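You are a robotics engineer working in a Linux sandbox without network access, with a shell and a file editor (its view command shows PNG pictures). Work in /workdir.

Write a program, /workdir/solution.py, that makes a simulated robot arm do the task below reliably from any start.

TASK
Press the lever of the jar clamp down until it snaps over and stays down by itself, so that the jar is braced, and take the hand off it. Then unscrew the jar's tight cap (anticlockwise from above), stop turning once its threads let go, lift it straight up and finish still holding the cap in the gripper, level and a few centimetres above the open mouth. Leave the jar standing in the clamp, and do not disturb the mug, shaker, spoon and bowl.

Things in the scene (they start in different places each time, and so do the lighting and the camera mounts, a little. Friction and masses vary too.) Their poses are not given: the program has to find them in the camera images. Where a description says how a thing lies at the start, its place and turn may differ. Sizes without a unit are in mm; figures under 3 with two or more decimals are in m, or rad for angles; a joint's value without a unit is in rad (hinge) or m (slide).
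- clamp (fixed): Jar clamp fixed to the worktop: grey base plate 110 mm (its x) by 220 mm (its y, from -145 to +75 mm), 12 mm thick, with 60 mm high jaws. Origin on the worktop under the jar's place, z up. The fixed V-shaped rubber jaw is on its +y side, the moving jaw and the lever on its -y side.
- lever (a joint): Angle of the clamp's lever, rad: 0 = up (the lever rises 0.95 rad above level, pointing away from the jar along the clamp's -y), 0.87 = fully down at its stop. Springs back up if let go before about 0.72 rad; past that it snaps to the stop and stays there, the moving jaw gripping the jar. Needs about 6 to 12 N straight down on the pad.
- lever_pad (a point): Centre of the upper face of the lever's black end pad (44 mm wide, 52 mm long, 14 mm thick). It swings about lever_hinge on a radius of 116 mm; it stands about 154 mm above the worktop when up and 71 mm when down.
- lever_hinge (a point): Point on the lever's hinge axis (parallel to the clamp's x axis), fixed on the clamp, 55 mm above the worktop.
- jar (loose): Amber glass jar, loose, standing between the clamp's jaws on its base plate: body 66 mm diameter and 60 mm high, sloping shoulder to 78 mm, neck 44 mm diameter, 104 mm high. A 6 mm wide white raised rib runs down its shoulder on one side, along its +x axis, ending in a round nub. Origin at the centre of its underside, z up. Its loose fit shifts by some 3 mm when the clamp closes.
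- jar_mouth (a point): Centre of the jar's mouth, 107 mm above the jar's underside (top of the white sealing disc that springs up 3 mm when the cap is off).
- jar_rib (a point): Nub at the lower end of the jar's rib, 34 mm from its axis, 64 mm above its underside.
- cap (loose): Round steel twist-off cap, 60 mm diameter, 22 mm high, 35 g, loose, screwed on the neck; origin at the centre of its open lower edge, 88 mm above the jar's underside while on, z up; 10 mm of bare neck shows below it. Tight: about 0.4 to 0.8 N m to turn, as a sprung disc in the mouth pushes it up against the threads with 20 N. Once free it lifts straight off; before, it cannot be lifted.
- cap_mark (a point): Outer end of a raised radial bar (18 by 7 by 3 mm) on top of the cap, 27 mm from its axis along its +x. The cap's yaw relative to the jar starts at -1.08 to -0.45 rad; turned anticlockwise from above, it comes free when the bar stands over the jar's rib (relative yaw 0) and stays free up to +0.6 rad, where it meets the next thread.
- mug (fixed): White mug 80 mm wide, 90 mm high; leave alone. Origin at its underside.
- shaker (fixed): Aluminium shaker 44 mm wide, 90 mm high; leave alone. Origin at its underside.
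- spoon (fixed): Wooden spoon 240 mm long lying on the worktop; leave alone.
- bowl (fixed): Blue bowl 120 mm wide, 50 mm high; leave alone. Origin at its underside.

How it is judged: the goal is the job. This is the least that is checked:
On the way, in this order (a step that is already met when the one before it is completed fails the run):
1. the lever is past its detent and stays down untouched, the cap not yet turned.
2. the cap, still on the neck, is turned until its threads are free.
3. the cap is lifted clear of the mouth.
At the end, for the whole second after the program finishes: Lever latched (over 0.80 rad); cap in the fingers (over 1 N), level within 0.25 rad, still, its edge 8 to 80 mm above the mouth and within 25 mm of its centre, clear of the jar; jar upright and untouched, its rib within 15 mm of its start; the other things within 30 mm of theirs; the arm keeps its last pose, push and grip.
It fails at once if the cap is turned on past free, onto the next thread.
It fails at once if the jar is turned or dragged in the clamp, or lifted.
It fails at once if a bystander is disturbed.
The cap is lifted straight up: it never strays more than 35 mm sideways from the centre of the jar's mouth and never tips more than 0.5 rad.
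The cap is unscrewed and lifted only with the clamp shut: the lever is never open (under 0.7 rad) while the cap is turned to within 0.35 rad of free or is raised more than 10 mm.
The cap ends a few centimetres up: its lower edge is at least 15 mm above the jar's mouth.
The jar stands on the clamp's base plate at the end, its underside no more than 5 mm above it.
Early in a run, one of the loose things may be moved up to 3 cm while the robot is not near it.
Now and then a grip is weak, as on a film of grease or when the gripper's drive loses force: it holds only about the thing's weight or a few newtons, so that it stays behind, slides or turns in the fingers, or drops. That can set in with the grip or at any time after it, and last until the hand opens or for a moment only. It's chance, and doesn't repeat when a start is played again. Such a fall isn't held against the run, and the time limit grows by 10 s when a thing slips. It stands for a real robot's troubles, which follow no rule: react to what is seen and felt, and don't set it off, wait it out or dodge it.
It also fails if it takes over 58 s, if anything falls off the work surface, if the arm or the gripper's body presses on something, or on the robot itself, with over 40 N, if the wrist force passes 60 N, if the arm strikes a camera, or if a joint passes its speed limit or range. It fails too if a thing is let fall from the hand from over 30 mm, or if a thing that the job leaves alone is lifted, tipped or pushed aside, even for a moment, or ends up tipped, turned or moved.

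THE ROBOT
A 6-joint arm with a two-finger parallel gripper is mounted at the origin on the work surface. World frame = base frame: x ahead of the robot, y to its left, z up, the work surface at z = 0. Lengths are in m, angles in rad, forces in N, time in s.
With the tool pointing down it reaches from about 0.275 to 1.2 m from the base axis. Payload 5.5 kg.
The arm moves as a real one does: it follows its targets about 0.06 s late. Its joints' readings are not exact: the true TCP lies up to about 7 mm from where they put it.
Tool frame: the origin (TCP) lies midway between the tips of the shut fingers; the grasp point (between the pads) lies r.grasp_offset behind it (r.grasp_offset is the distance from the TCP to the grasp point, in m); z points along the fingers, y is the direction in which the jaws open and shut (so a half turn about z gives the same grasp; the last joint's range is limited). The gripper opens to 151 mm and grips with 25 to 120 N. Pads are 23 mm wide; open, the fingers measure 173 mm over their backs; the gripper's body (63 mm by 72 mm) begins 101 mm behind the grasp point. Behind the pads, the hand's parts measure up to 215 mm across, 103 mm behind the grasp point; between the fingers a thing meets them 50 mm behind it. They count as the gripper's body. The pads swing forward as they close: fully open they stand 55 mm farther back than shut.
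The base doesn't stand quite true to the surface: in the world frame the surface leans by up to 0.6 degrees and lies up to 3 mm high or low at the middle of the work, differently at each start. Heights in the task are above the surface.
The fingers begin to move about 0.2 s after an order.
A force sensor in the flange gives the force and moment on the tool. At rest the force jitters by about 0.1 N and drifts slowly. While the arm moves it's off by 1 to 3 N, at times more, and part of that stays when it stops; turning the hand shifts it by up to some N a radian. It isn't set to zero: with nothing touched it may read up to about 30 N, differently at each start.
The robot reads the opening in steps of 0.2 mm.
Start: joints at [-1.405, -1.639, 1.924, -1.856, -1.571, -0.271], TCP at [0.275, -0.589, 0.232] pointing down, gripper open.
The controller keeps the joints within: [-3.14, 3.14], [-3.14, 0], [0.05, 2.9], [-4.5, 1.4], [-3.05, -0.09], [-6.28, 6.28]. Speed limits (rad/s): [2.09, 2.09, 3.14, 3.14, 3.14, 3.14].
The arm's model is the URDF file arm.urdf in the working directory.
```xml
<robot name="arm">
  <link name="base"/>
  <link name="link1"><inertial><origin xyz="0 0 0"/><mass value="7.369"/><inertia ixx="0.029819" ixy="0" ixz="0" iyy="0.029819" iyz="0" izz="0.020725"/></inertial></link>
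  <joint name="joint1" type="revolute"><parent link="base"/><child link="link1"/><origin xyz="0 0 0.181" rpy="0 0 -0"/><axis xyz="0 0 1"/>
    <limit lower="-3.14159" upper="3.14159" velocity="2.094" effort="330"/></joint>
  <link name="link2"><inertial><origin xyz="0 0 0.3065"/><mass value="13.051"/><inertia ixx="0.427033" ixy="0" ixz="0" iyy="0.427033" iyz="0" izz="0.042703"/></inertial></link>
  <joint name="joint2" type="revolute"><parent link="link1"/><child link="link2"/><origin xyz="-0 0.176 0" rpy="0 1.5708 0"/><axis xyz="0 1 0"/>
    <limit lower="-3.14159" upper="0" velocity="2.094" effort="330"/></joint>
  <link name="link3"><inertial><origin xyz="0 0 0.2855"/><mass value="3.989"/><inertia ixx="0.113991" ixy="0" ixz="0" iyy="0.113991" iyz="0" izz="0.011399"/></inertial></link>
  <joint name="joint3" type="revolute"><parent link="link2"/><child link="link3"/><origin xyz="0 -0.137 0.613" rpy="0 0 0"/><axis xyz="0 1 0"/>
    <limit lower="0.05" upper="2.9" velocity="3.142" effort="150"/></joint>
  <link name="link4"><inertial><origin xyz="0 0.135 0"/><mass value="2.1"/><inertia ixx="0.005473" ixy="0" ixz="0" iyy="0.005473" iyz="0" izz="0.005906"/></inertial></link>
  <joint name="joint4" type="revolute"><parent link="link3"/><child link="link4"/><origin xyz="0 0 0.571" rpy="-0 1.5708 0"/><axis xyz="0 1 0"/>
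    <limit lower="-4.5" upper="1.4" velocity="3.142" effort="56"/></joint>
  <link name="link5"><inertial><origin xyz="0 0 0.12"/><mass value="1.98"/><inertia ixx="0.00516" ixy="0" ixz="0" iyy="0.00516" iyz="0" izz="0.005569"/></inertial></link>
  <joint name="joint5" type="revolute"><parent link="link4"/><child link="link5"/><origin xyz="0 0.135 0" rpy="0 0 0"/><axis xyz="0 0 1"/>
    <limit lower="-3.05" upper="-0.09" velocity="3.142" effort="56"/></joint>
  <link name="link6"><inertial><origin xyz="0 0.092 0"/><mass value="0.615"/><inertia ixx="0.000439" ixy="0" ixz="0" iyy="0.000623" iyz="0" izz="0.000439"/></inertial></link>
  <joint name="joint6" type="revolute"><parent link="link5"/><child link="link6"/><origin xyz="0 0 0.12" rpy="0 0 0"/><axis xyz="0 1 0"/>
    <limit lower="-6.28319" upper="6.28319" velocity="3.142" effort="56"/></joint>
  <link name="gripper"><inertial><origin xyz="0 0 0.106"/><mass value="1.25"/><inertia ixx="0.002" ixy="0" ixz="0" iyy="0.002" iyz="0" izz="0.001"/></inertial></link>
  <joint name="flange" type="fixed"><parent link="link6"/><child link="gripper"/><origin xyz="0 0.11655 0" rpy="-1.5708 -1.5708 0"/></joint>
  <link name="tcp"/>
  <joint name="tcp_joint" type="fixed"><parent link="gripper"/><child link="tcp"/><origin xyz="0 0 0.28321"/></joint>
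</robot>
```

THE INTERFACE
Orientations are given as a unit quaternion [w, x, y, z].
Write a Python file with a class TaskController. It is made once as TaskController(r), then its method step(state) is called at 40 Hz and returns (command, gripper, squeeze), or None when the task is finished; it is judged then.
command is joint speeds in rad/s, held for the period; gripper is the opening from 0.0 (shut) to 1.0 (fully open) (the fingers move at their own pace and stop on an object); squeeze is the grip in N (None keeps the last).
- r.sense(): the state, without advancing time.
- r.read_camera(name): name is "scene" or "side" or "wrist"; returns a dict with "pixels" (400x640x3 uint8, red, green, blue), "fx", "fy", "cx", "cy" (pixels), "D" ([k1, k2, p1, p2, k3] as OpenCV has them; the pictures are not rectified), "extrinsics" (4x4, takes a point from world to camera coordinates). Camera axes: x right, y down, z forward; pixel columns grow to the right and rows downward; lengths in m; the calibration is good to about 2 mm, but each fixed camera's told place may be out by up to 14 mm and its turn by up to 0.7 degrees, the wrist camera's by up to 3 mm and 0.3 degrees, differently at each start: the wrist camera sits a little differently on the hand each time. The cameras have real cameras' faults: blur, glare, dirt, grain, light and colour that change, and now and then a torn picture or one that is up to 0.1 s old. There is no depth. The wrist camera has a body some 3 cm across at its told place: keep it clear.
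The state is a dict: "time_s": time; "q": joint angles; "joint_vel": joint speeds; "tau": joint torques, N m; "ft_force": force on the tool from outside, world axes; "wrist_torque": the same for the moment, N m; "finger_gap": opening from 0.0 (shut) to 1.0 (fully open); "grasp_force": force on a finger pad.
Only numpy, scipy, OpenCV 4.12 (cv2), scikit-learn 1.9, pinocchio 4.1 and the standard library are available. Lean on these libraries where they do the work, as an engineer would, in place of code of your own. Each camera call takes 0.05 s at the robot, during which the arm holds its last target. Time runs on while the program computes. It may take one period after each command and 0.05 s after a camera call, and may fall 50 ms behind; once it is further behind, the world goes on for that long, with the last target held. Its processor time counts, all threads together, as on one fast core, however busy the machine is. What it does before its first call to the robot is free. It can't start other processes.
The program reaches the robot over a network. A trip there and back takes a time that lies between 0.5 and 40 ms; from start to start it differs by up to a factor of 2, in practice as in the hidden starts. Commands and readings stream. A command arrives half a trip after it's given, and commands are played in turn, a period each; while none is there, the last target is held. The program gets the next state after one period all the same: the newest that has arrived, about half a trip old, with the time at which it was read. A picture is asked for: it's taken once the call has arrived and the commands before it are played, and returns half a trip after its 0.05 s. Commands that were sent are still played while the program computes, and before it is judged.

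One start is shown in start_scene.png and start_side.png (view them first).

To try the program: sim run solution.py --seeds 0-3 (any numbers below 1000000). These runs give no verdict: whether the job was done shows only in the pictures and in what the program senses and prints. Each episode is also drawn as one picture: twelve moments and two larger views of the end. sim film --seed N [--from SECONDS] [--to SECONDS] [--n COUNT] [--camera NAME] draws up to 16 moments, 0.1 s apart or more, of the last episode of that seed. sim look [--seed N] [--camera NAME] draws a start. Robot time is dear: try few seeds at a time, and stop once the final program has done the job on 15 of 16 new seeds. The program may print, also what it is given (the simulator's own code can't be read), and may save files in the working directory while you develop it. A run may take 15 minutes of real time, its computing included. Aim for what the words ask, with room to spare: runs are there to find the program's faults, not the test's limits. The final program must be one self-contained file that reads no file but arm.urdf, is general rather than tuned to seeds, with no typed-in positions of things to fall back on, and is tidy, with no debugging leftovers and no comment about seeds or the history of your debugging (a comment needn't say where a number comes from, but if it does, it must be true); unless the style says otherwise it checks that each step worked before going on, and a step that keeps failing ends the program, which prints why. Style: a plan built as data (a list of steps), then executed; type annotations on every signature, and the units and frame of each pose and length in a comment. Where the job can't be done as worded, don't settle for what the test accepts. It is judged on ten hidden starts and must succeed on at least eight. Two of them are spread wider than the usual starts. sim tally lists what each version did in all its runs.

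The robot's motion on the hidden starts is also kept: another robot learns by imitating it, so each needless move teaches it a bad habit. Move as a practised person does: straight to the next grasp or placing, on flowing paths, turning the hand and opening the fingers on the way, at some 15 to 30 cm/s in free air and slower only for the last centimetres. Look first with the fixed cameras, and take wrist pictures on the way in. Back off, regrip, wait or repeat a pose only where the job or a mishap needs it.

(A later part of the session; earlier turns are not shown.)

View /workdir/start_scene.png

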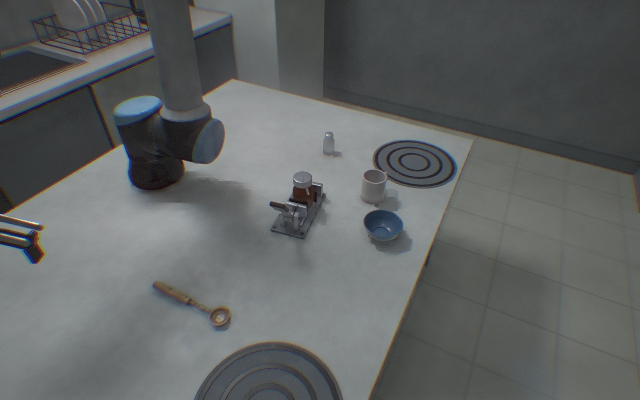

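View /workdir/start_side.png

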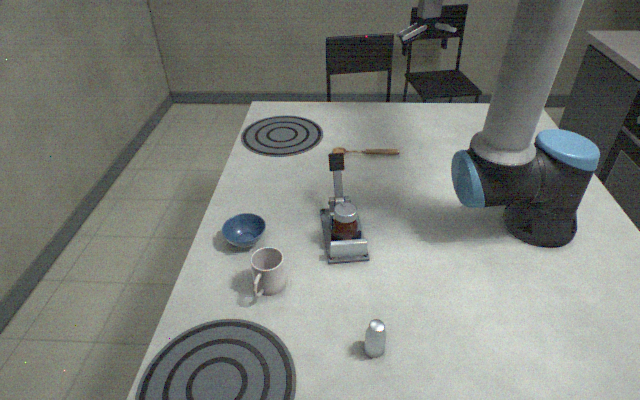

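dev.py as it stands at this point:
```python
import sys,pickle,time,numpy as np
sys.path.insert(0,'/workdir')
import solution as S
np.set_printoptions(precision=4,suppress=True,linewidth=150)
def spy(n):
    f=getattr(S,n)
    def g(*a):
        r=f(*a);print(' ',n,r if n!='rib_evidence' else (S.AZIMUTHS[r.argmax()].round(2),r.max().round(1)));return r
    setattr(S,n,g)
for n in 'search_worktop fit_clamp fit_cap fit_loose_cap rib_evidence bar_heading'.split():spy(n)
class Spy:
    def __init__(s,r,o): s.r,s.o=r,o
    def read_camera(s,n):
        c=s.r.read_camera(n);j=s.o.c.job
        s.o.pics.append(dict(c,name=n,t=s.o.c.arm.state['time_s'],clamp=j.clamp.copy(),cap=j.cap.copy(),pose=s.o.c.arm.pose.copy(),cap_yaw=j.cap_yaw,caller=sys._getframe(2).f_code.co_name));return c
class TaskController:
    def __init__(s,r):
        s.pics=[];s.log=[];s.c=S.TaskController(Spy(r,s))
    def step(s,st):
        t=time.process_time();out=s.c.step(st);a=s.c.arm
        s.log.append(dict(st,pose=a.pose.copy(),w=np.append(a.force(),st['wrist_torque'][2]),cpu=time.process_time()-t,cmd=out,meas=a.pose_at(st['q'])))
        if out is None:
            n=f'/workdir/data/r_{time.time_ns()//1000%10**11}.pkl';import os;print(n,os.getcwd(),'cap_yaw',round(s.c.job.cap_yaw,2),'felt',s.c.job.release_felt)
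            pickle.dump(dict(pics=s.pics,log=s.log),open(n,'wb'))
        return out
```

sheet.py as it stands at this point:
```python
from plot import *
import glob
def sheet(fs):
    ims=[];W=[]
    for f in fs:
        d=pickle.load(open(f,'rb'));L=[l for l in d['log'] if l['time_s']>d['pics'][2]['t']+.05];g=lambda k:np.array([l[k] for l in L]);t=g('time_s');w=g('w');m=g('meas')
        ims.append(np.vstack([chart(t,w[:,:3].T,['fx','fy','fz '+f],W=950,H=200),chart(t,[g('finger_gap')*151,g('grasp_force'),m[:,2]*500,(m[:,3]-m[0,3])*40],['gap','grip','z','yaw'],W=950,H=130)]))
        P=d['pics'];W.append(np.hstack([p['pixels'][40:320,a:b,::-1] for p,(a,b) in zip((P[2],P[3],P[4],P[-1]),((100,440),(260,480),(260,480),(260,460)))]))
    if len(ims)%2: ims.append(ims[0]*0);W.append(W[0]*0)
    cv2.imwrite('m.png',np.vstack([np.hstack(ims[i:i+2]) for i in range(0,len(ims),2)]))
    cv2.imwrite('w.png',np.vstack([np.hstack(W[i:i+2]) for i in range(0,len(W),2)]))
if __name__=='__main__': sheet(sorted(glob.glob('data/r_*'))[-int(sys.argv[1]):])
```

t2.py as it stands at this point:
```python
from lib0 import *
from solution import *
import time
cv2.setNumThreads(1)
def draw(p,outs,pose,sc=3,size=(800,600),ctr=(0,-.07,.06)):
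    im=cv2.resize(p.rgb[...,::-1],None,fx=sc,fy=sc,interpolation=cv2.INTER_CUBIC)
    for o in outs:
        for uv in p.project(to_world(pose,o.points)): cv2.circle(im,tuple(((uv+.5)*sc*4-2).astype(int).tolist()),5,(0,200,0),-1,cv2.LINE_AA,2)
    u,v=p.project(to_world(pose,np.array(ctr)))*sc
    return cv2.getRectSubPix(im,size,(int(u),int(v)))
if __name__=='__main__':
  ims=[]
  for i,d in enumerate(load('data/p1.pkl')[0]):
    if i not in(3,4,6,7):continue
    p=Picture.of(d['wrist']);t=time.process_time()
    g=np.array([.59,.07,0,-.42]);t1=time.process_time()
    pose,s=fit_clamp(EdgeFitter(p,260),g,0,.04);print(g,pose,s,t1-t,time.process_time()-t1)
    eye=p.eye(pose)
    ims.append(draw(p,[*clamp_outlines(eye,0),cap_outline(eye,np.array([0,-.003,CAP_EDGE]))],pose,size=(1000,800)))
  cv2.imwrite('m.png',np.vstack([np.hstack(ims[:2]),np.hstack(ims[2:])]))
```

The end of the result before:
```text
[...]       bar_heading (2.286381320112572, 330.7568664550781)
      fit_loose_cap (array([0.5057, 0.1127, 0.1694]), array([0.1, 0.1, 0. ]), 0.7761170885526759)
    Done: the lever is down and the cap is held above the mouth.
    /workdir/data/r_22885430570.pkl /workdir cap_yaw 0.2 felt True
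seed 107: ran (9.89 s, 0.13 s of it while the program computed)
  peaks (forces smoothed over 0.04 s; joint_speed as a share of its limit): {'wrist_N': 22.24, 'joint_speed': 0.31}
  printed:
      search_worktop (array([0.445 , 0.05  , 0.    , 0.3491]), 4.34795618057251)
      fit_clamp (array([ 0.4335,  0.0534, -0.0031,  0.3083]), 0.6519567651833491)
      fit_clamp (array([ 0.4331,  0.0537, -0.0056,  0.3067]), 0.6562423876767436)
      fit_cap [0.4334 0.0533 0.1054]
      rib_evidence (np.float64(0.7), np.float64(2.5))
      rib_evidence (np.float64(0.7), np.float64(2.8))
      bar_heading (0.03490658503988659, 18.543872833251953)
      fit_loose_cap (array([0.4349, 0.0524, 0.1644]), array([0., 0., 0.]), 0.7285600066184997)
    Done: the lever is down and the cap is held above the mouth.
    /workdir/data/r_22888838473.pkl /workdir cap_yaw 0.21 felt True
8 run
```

```bash
cd /workdir; sim run dev.py --seeds 108-115 | grep -e ^seed -e peaks -e ' s, ' -e Done -e Giving -e pkl -e loose -e search| grep -v drawn; python sheet.py 16
cat > ver.py <<'E'
from t2 import *
for f in sorted(glob.glob('data/r_*')):
    d=pickle.load(open(f,'rb'));P=d['pics'];L=d['log'];c=P[-1]['clamp'];p=Picture.of(P[-1]);F=EdgeFitter(p,205)
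    fx,mv=clamp_outlines(p.eye(c),.87);c2=F.fit(fx+mv,F.search(fx+mv,c,.006,.001)[0],np.array([.01,.01,.003,.02]))
    r0=rib_evidence(Picture.of(P[3]),c);r1=rib_evidence(p,c2);near=np.abs(AZIMUTHS-AZIMUTHS[r0.argmax()])<.4
    w=np.array([l['w'] for l in L if l['time_s']>P[4]['t']+.05]);wl=np.array([l['w'] for l in L if P[2]['t']+.05<l['time_s']<P[3]['t']])
    print(f[-10:-4],'rib turn %.2f (%.1f)'%(AZIMUTHS[(r1*near).argmax()]-AZIMUTHS[r0.argmax()],(r1*near).max()),'edge over mouth %.0f'%((L[-1]['meas'][2]-c[2]+GRIP_DEPTH-.011-MOUTH)*1e3),'lat N %.0f'%np.hypot(w[:,0],w[:,1]).max(),'lever N %.0f'%wl[:,2].max(),'grip %.0f gap %.1f'%(L[-1]['grasp_force'],L[-1]['finger_gap']*151),len(P))
E
python ver.py
python - <<'E'
import cv2,glob,numpy as np,os
fs=[sorted(glob.glob(f'/workdir/pics/film_*_{s}.png'),key=os.path.getmtime)[-1] for s in range(100,116)]
im=[cv2.imread(f)[675:,600:][60:400,130:560] for f in fs]
cv2.imwrite('/workdir/e.png',np.vstack([np.hstack(im[i:i+4]) for i in range(0,16,4)]))
E
```

View /workdir/e.png

View /workdir/w.png

```text
seed 108: ran (9.57 s, 0.15 s of it while the program computed)
  peaks (forces smoothed over 0.04 s; joint_speed as a share of its limit): {'wrist_N': 20.78, 'joint_speed': 0.34}
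      search_worktop (array([ 0.5575,  0.045 ,  0.    , -0.3491]), 4.740772247314453)
      fit_loose_cap (array([0.5517, 0.0353, 0.1687]), array([0., 0., 0.]), 0.7993430137634278)
    Done: the lever is down and the cap is held above the mouth.
    /workdir/data/r_22926830905.pkl /workdir cap_yaw 0.23 felt True
seed 109: ran (9.82 s, 0.12 s of it while the program computed)
  peaks (forces smoothed over 0.04 s; joint_speed as a share of its limit): {'wrist_N': 24.96, 'joint_speed': 0.34}
      search_worktop (array([ 0.5125,  0.13  ,  0.    , -0.0873]), 4.895795822143555)
      fit_loose_cap (array([0.5126, 0.1063, 0.17  ]), array([ 0.1, -0.1,  0. ]), 0.7814810774290187)
    Done: the lever is down and the cap is held above the mouth.
    /workdir/data/r_22928108173.pkl /workdir cap_yaw 0.25 felt True
seed 110: ran (10.11 s, 0.15 s of it while the program computed)
  peaks (forces smoothed over 0.04 s; joint_speed as a share of its limit): {'wrist_N': 19.38, 'joint_speed': 0.29}
      search_worktop (array([ 0.67  ,  0.0375,  0.    , -0.    ]), 5.307677268981934)
      fit_loose_cap (array([0.657 , 0.0565, 0.1723]), array([0., 0., 0.]), 0.7447321951389313)
    Done: the lever is down and the cap is held above the mouth.
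    /workdir/data/r_22925960346.pkl /workdir cap_yaw 0.2 felt True
seed 111: ran (9.01 s, 0.2 s of it while the program computed)
  peaks (forces smoothed over 0.04 s; joint_speed as a share of its limit): {'wrist_N': 20.42, 'joint_speed': 0.35}
      search_worktop (array([ 0.4525, -0.0725,  0.    , -0.2618]), 4.929350852966309)
      fit_loose_cap (array([ 0.4441, -0.0719,  0.1731]), array([ 0.1, -0.1,  0. ]), 0.7805534861051662)
    Done: the lever is down and the cap is held above the mouth.
    /workdir/data/r_22925573009.pkl /workdir cap_yaw 0.24 felt True
seed 112: ran (9.68 s, 0.12 s of it while the program computed)
  peaks (forces smoothed over 0.04 s; joint_speed as a share of its limit): {'wrist_N': 20.62, 'joint_speed': 0.32}
      search_worktop (array([ 0.56  ,  0.1225,  0.    , -0.    ]), 4.782820224761963)
      fit_loose_cap (array([0.5573, 0.13  , 0.164 ]), array([0., 0., 0.]), 0.8244190216064453)
    Done: the lever is down and the cap is held above the mouth.
    /workdir/data/r_22940264666.pkl /workdir cap_yaw 0.24 felt True
seed 113: ran (9.46 s, 0.11 s of it while the program computed)
  peaks (forces smoothed over 0.04 s; joint_speed as a share of its limit): {'wrist_N': 24.58, 'joint_speed': 0.26}
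      search_worktop (array([ 0.495 , -0.01  ,  0.    ,  0.5236]), 4.649358749389648)
      fit_loose_cap (array([ 0.491 , -0.0103,  0.1684]), array([0., 0., 0.]), 0.7694056510925293)
    Done: the lever is down and the cap is held above the mouth.
    /workdir/data/r_22940867330.pkl /workdir cap_yaw 0.16 felt True
seed 114: ran (9.77 s, 0.18 s of it while the program computed)
  peaks (forces smoothed over 0.04 s; joint_speed as a share of its limit): {'wrist_N': 20.01, 'joint_speed': 0.29}
      search_worktop (array([ 0.5175, -0.055 ,  0.    ,  0.0873]), 4.735682487487793)
      fit_loose_cap (array([ 0.5236, -0.0684,  0.1677]), array([0.1, 0. , 0. ]), 0.7692759537696838)
    Done: the lever is down and the cap is held above the mouth.
    /workdir/data/r_22942173803.pkl /workdir cap_yaw 0.21 felt True
seed 115: ran (10.27 s, 0.1 s of it while the program computed)
  peaks (forces smoothed over 0.04 s; joint_speed as a share of its limit): {'wrist_N': 23.08, 'joint_speed': 0.32}
      search_worktop (array([0.4775, 0.1525, 0.    , 0.3491]), 4.194947719573975)
      fit_loose_cap (array([0.4677, 0.1637, 0.1632]), array([0., 0., 0.]), 0.8022398710250854)
    Done: the lever is down and the cap is held above the mouth.
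    /workdir/data/r_22944775291.pkl /workdir cap_yaw 0.2 felt True
912478 rib turn 0.00 (1.1) edge over mouth 40 lat N 10 lever N 10 grip 74 gap 57.1 6
182241 rib turn -0.07 (2.5) edge over mouth 40 lat N 9 lever N 12 grip 74 gap 57.4 6
243949 rib turn -0.03 (3.2) edge over mouth 40 lat N 7 lever N 11 grip 74 gap 57.1 6
282601 rib turn 0.00 (3.2) edge over mouth 40 lat N 19 lever N 9 grip 80 gap 56.3 6
366282 rib turn -0.03 (2.8) edge over mouth 40 lat N 7 lever N 11 grip 74 gap 56.9 6
430570 rib turn 0.00 (0.9) edge over mouth 40 lat N 9 lever N 11 grip 74 gap 56.9 6
838473 rib turn 0.00 (3.2) edge over mouth 40 lat N 17 lever N 9 grip 74 gap 57.2 6
004172 rib turn -0.03 (3.1) edge over mouth 40 lat N 22 lever N 9 grip 74 gap 56.9 7
573009 rib turn -0.07 (3.2) edge over mouth 40 lat N 10 lever N 11 grip 74 gap 57.1 6
960346 rib turn -0.03 (2.2) edge over mouth 40 lat N 10 lever N 12 grip 74 gap 56.6 6
830905 rib turn 0.00 (3.2) edge over mouth 40 lat N 8 lever N 11 grip 74 gap 57.1 6
108173 rib turn -0.07 (3.2) edge over mouth 40 lat N 23 lever N 12 grip 74 gap 57.1 6
264666 rib turn 0.00 (2.9) edge over mouth 40 lat N 15 lever N 10 grip 74 gap 57.1 6
867330 rib turn 0.00 (2.3) edge over mouth 40 lat N 20 lever N 11 grip 74 gap 57.4 6
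173803 rib turn 0.00 (2.3) edge over mouth 40 lat N 8 lever N 10 grip 74 gap 56.9 6
775291 rib turn -0.03 (2.0) edge over mouth 40 lat N 11 lever N 11 grip 74 gap 57.4 6
```

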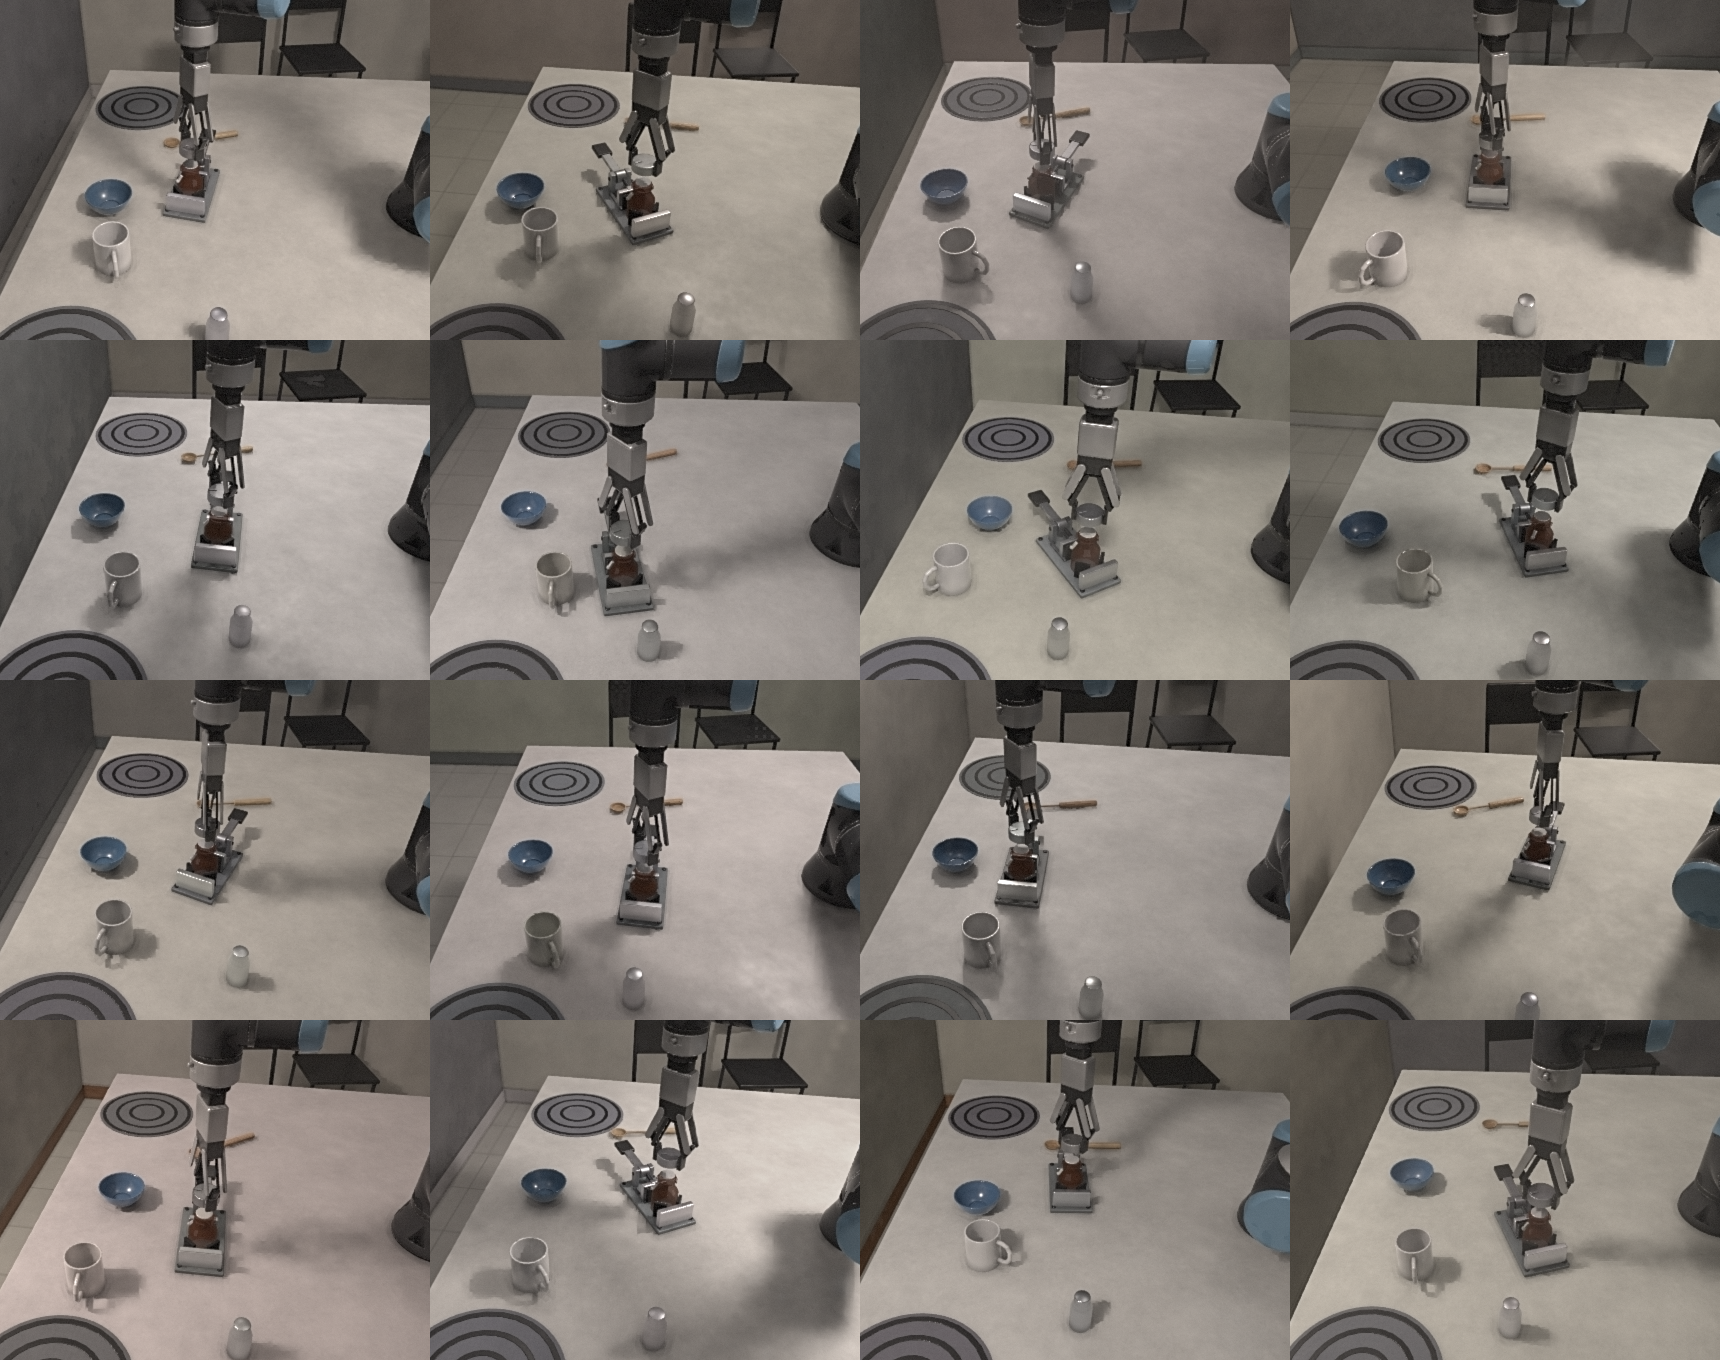

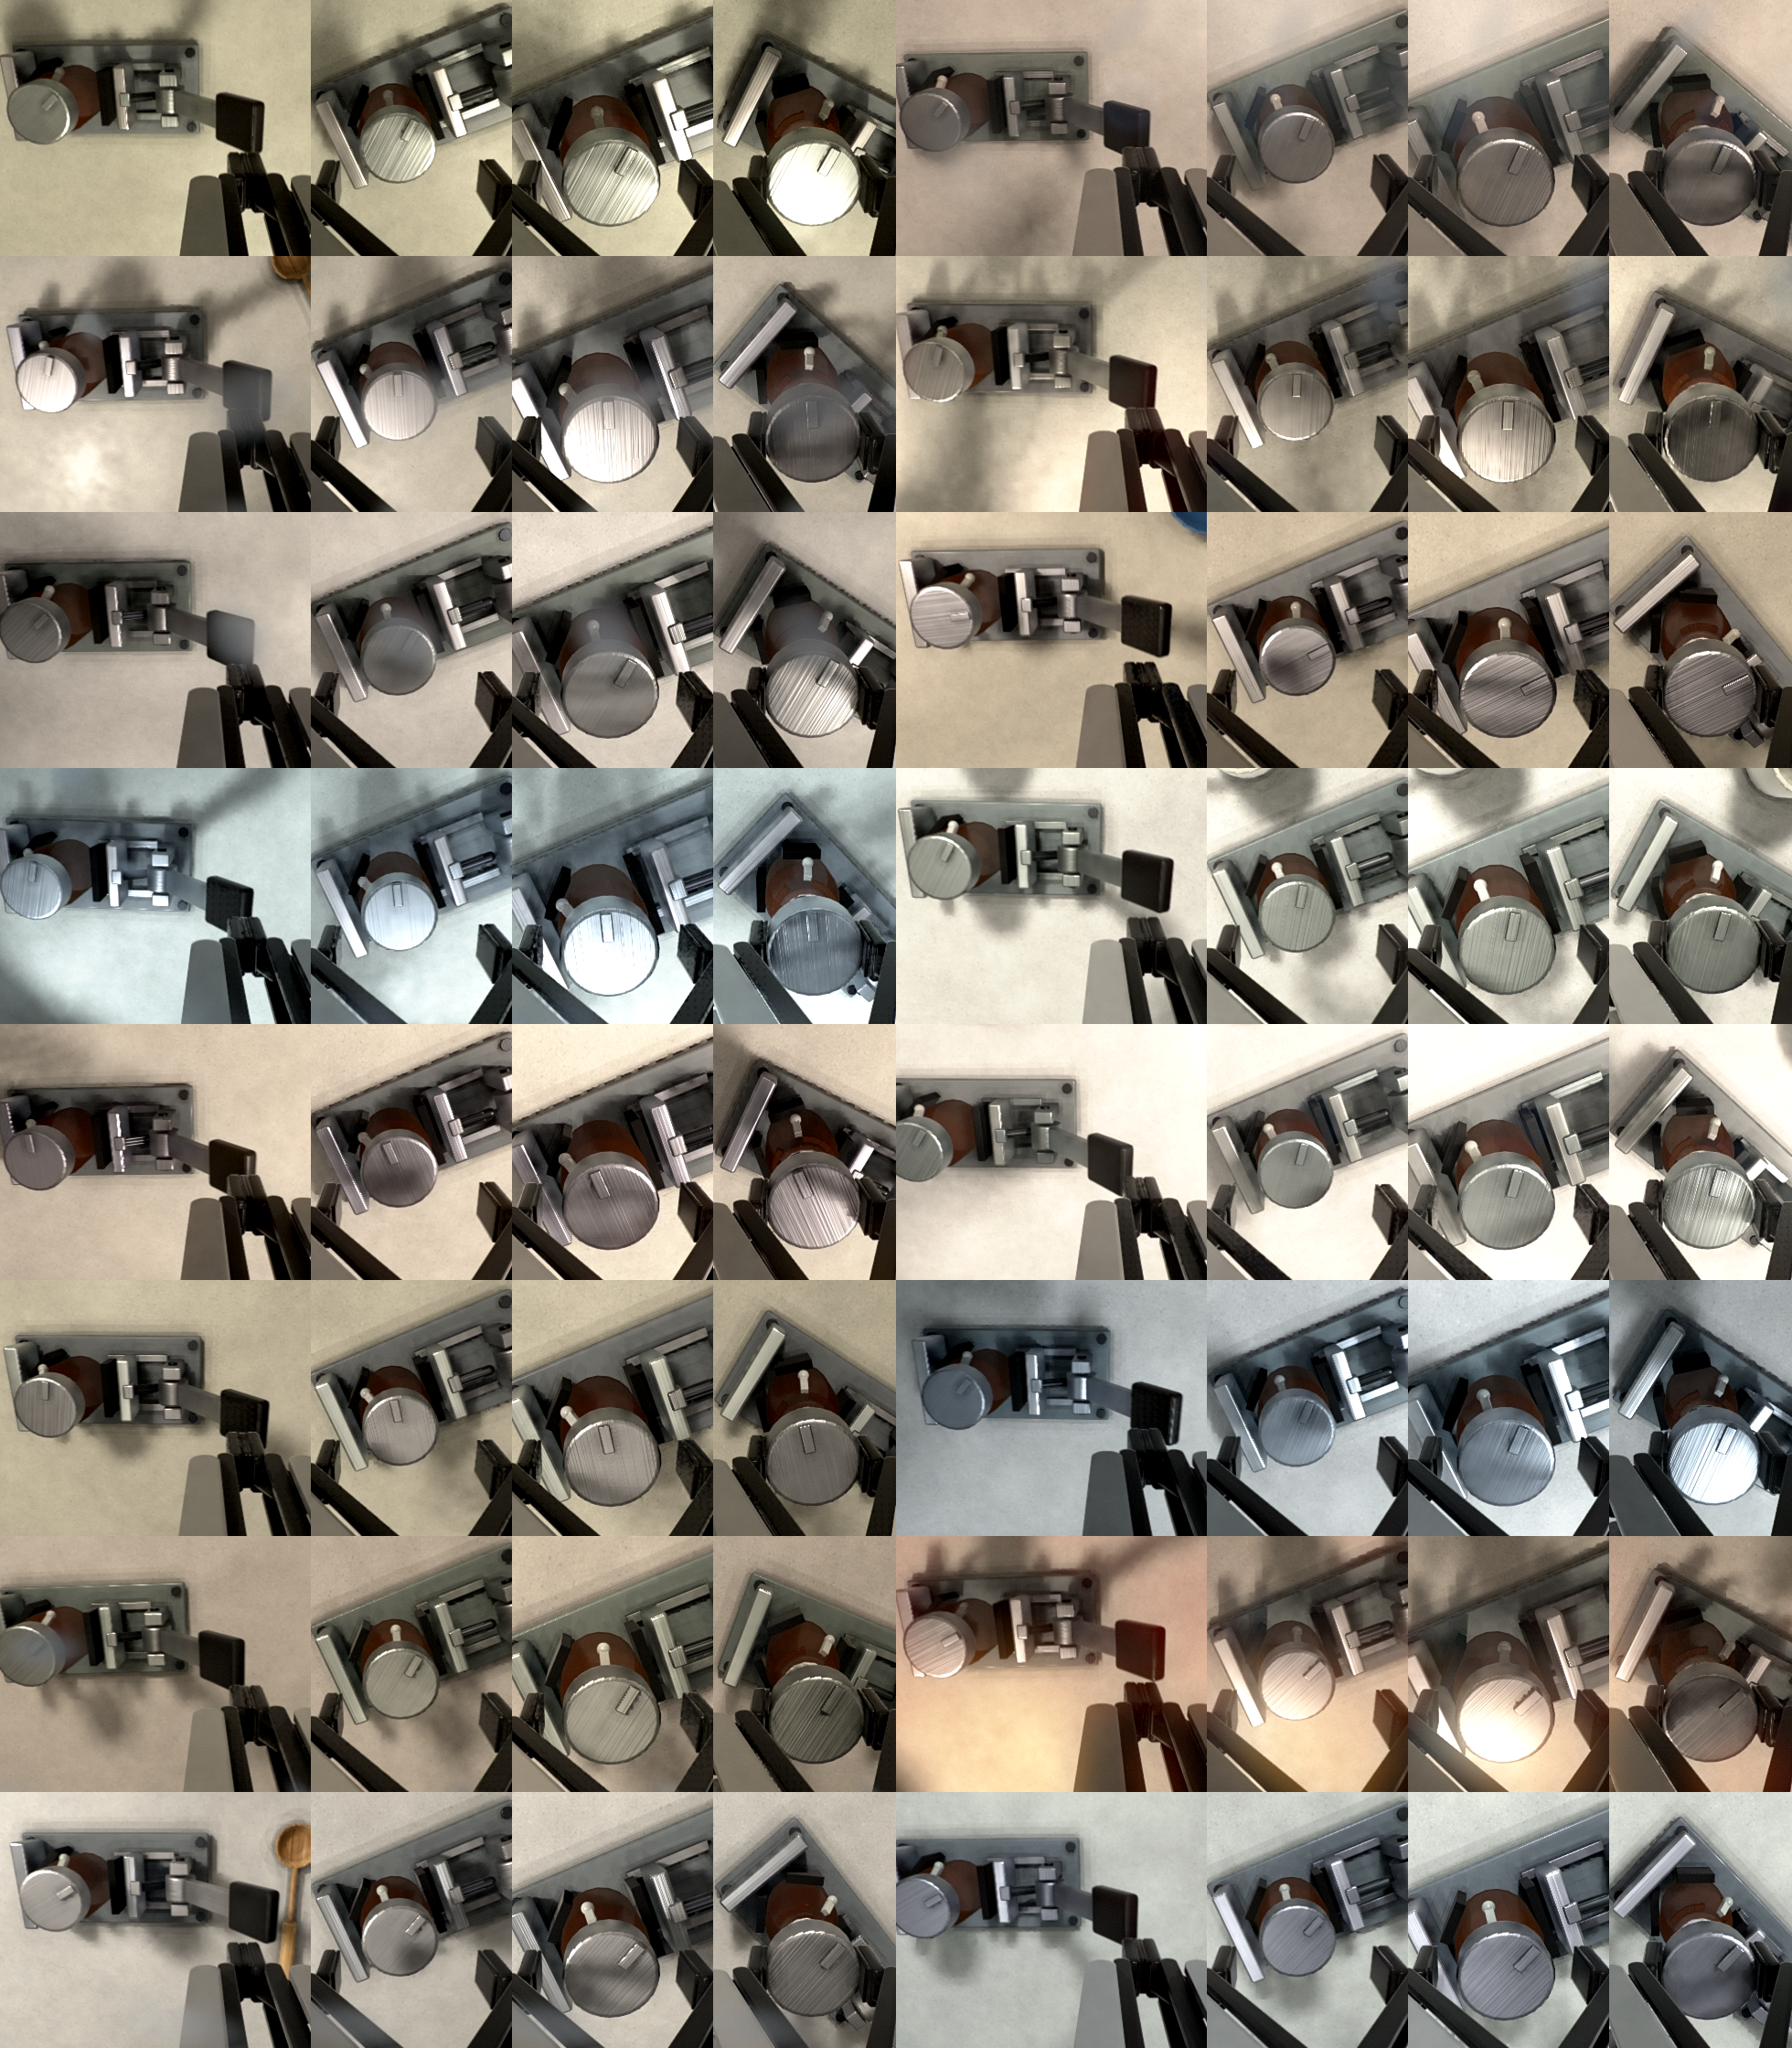

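```bash
cd /workdir; mkdir -p dev; mv probe*.py t[0-9].py tri.py vis.py part1.py lib0.py plot.py sheet.py ver.py inj*.py dev.py data old m.png w.png e.png dev/; rm -rf __pycache__; sim run solution.py --seeds 116; sim tally; ls; sed -n 1,60p solution.py; awk 'length>120' solution.py
```

```text
seed 116: ran (11.72 s, 0.1 s of it while the program computed)
  peaks (forces smoothed over 0.04 s; joint_speed as a share of its limit): {'wrist_N': 23.97, 'joint_speed': 0.3}
  printed:
    7.0 s, unscrew the cap: the grip is weak (39 N); trying again
    Done: the lever is down and the cap is held above the mouth.
seed 116 drawn, picture: /workdir/pics/film_53_116.png
1 run
version 1, probe0.py: 12 runs, on seeds 0-11; peak wrist force 0 N, highest fall 0 mm, largest shift of a thing to be left alone 0 mm
version 2, probe1.py: 1 runs, on seeds 0; peak wrist force 1 N, highest fall 0 mm, largest shift of a thing to be left alone 0 mm
version 3, dev.py: 4 runs, on seeds 0-3; peak wrist force 23 N, highest fall 0 mm, largest shift of a thing to be left alone 4 mm
version 4, dev.py: 6 runs, on seeds 4-9; peak wrist force 22 N, highest fall 0 mm, largest shift of a thing to be left alone 4 mm
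version 5, inj_turn.py: 1 runs, on seeds 10; peak wrist force 21 N, highest fall 0 mm, largest shift of a thing to be left alone 4 mm
version 6, inj_stay.py: 1 runs, on seeds 11; peak wrist force 20 N, highest fall 0 mm, largest shift of a thing to be left alone 2 mm
version 7, inj_drop.py: 4 runs, on seeds 12-14; peak wrist force 21 N, highest fall 32 mm, largest shift of a thing to be left alone 4 mm
version 8, inj_weak.py: 1 runs, on seeds 13; peak wrist force 20 N, highest fall 6 mm, largest shift of a thing to be left alone 2 mm
version 9, inj_short.py: 2 runs, on seeds 14-15; peak wrist force 11 N, highest fall 0 mm, largest shift of a thing to be left alone 4 mm
version 10, probe2.py: 4 runs, on seeds 15-18; peak wrist force 31 N, highest fall 0 mm, largest shift of a thing to be left alone 4 mm
version 11, dev.py: 16 runs, on seeds 100-115; peak wrist force 25 N, highest fall 0 mm, largest shift of a thing to be left alone 4 mm
version 12, solution.py as it stands: 1 runs, on seeds 116; peak wrist force 24 N, highest fall 0 mm, largest shift of a thing to be left alone 3 mm
arm.urdf
dev
pics
solution.py
start_scene.png
start_side.png
"""Shut a jar clamp by its lever, unscrew the jar's cap and hold it above the mouth.

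The fixed cameras find the clamp, the wrist camera refines its pose on the way in and reads
the cap's bar and the jar's rib, and the force sensor tells when the lever snaps over and
when the threads let go.

Units are m, rad, s and N. Frames:
  world  the robot's base frame, z up;
  clamp  origin on the worktop under the jar, z up, the lever on its -y side;
  tool   origin at the TCP, z along the fingers, the jaws move along y, the camera is at +x.
The hand works pointing down, so a pose (of the hand or of a thing) is [x, y, z, yaw], where
yaw is the heading of its x axis. A lean is a rotation vector in world axes.
"""
from __future__ import annotations

from collections.abc import Callable, Generator
from dataclasses import dataclass
from functools import cached_property
from operator import itemgetter
from typing import Any

import cv2
import numpy as np
import pinocchio as pin
from scipy.interpolate import BSpline
from scipy.optimize import least_squares

Array = np.ndarray
Command = tuple[Array, float, float]  # joint speeds (rad/s), opening (0 to 1), squeeze (N)
Motion = Generator[Command, None, Any]

PERIOD = 0.025  # s

# The things (m, clamp frame; lever angles in rad).
HINGE = np.array([0.0, -0.115, 0.055])
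LEVER_RISE, LEVER_DETENT, LEVER_STOP = 0.95, 0.72, 0.87
PAD_CENTRE = np.array([0.0, 0.1157, 0.008])  # m, lever frame: y along the bar, z out of its top
PLATE_TOP = 0.012
JAR_SLACK = 0.002  # the jar stands about this far along -y while the clamp is open
CAP_RADIUS, CAP_HEIGHT = 0.030, 0.022
CAP_EDGE = PLATE_TOP + 0.088  # height of the lower edge while screwed on
CAP_MIDDLE = CAP_EDGE + CAP_HEIGHT / 2
MOUTH = PLATE_TOP + 0.107
DISC_TRAVEL = 0.003  # by which the sprung disc raises the freed cap
CAP_START = (-1.08, -0.45)  # range of the cap's yaw from the rib, rad; it is free from 0 to 0.6

# The hand (m, tool frame).
STROKE = 0.151
SQUEEZE = 70.0  # N
TIP_HALF_THICKNESS = 0.009  # from the TCP to the back of a shut finger
TIP_SETBACK = 0.006  # of the finger tips behind the TCP while they hold the cap

# Rows of the wrist picture (px) above which the fingers hide little.
ROWS_SHUT, ROWS_OPEN, ROWS_HOLDING = 205, 265, 295


def rot_z(angle: float) -> Array:
    c, s = np.cos(angle), np.sin(angle)
    return np.array([[c, -s, 0.0], [s, c, 0.0], [0.0, 0.0, 1.0]])
```

```bash
cd /workdir; python - <<'E'
s=open('solution.py').read()
a='''The fixed cameras find the clamp, the wrist camera refines its pose on the way in and reads
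the cap's bar and the jar's rib, and the force sensor tells when the lever snaps over and
when the threads let go.'''
assert a in s
s=s.replace(a,'''The fixed cameras find the clamp. The wrist camera refines its pose on the way in, sees that
the lever stays down, and reads the cap's bar and the jar's rib. The force sensor tells when
the threads let go.''')
open('solution.py','w').write(s)
E
python -B -c "import solution; print(len(solution.PLAN),'steps')"
```

View /workdir/pics/film_53_116.png

```text
9 steps
```

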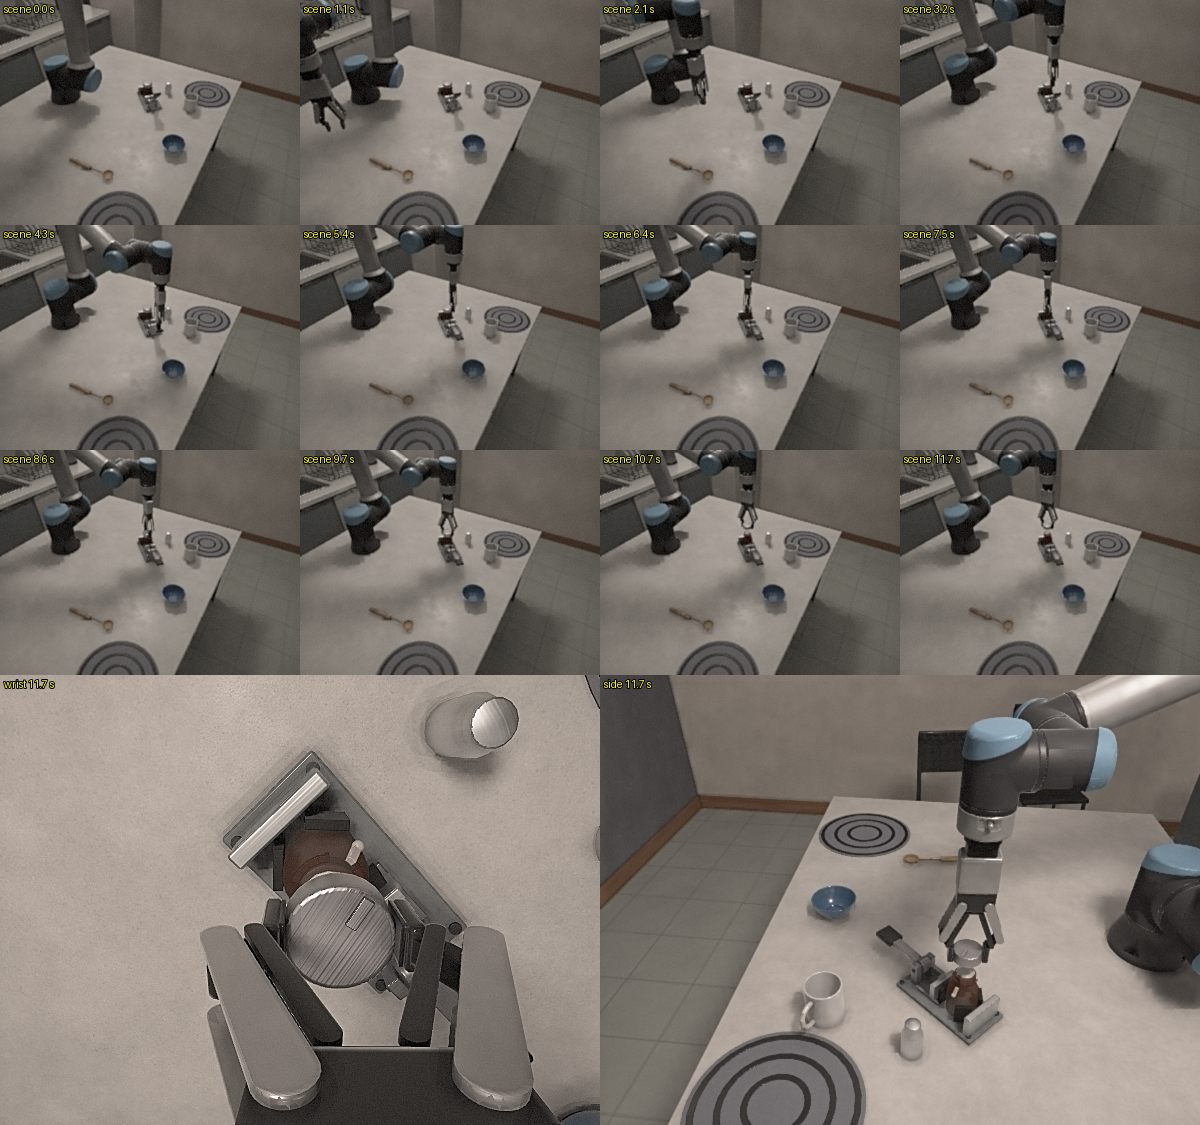

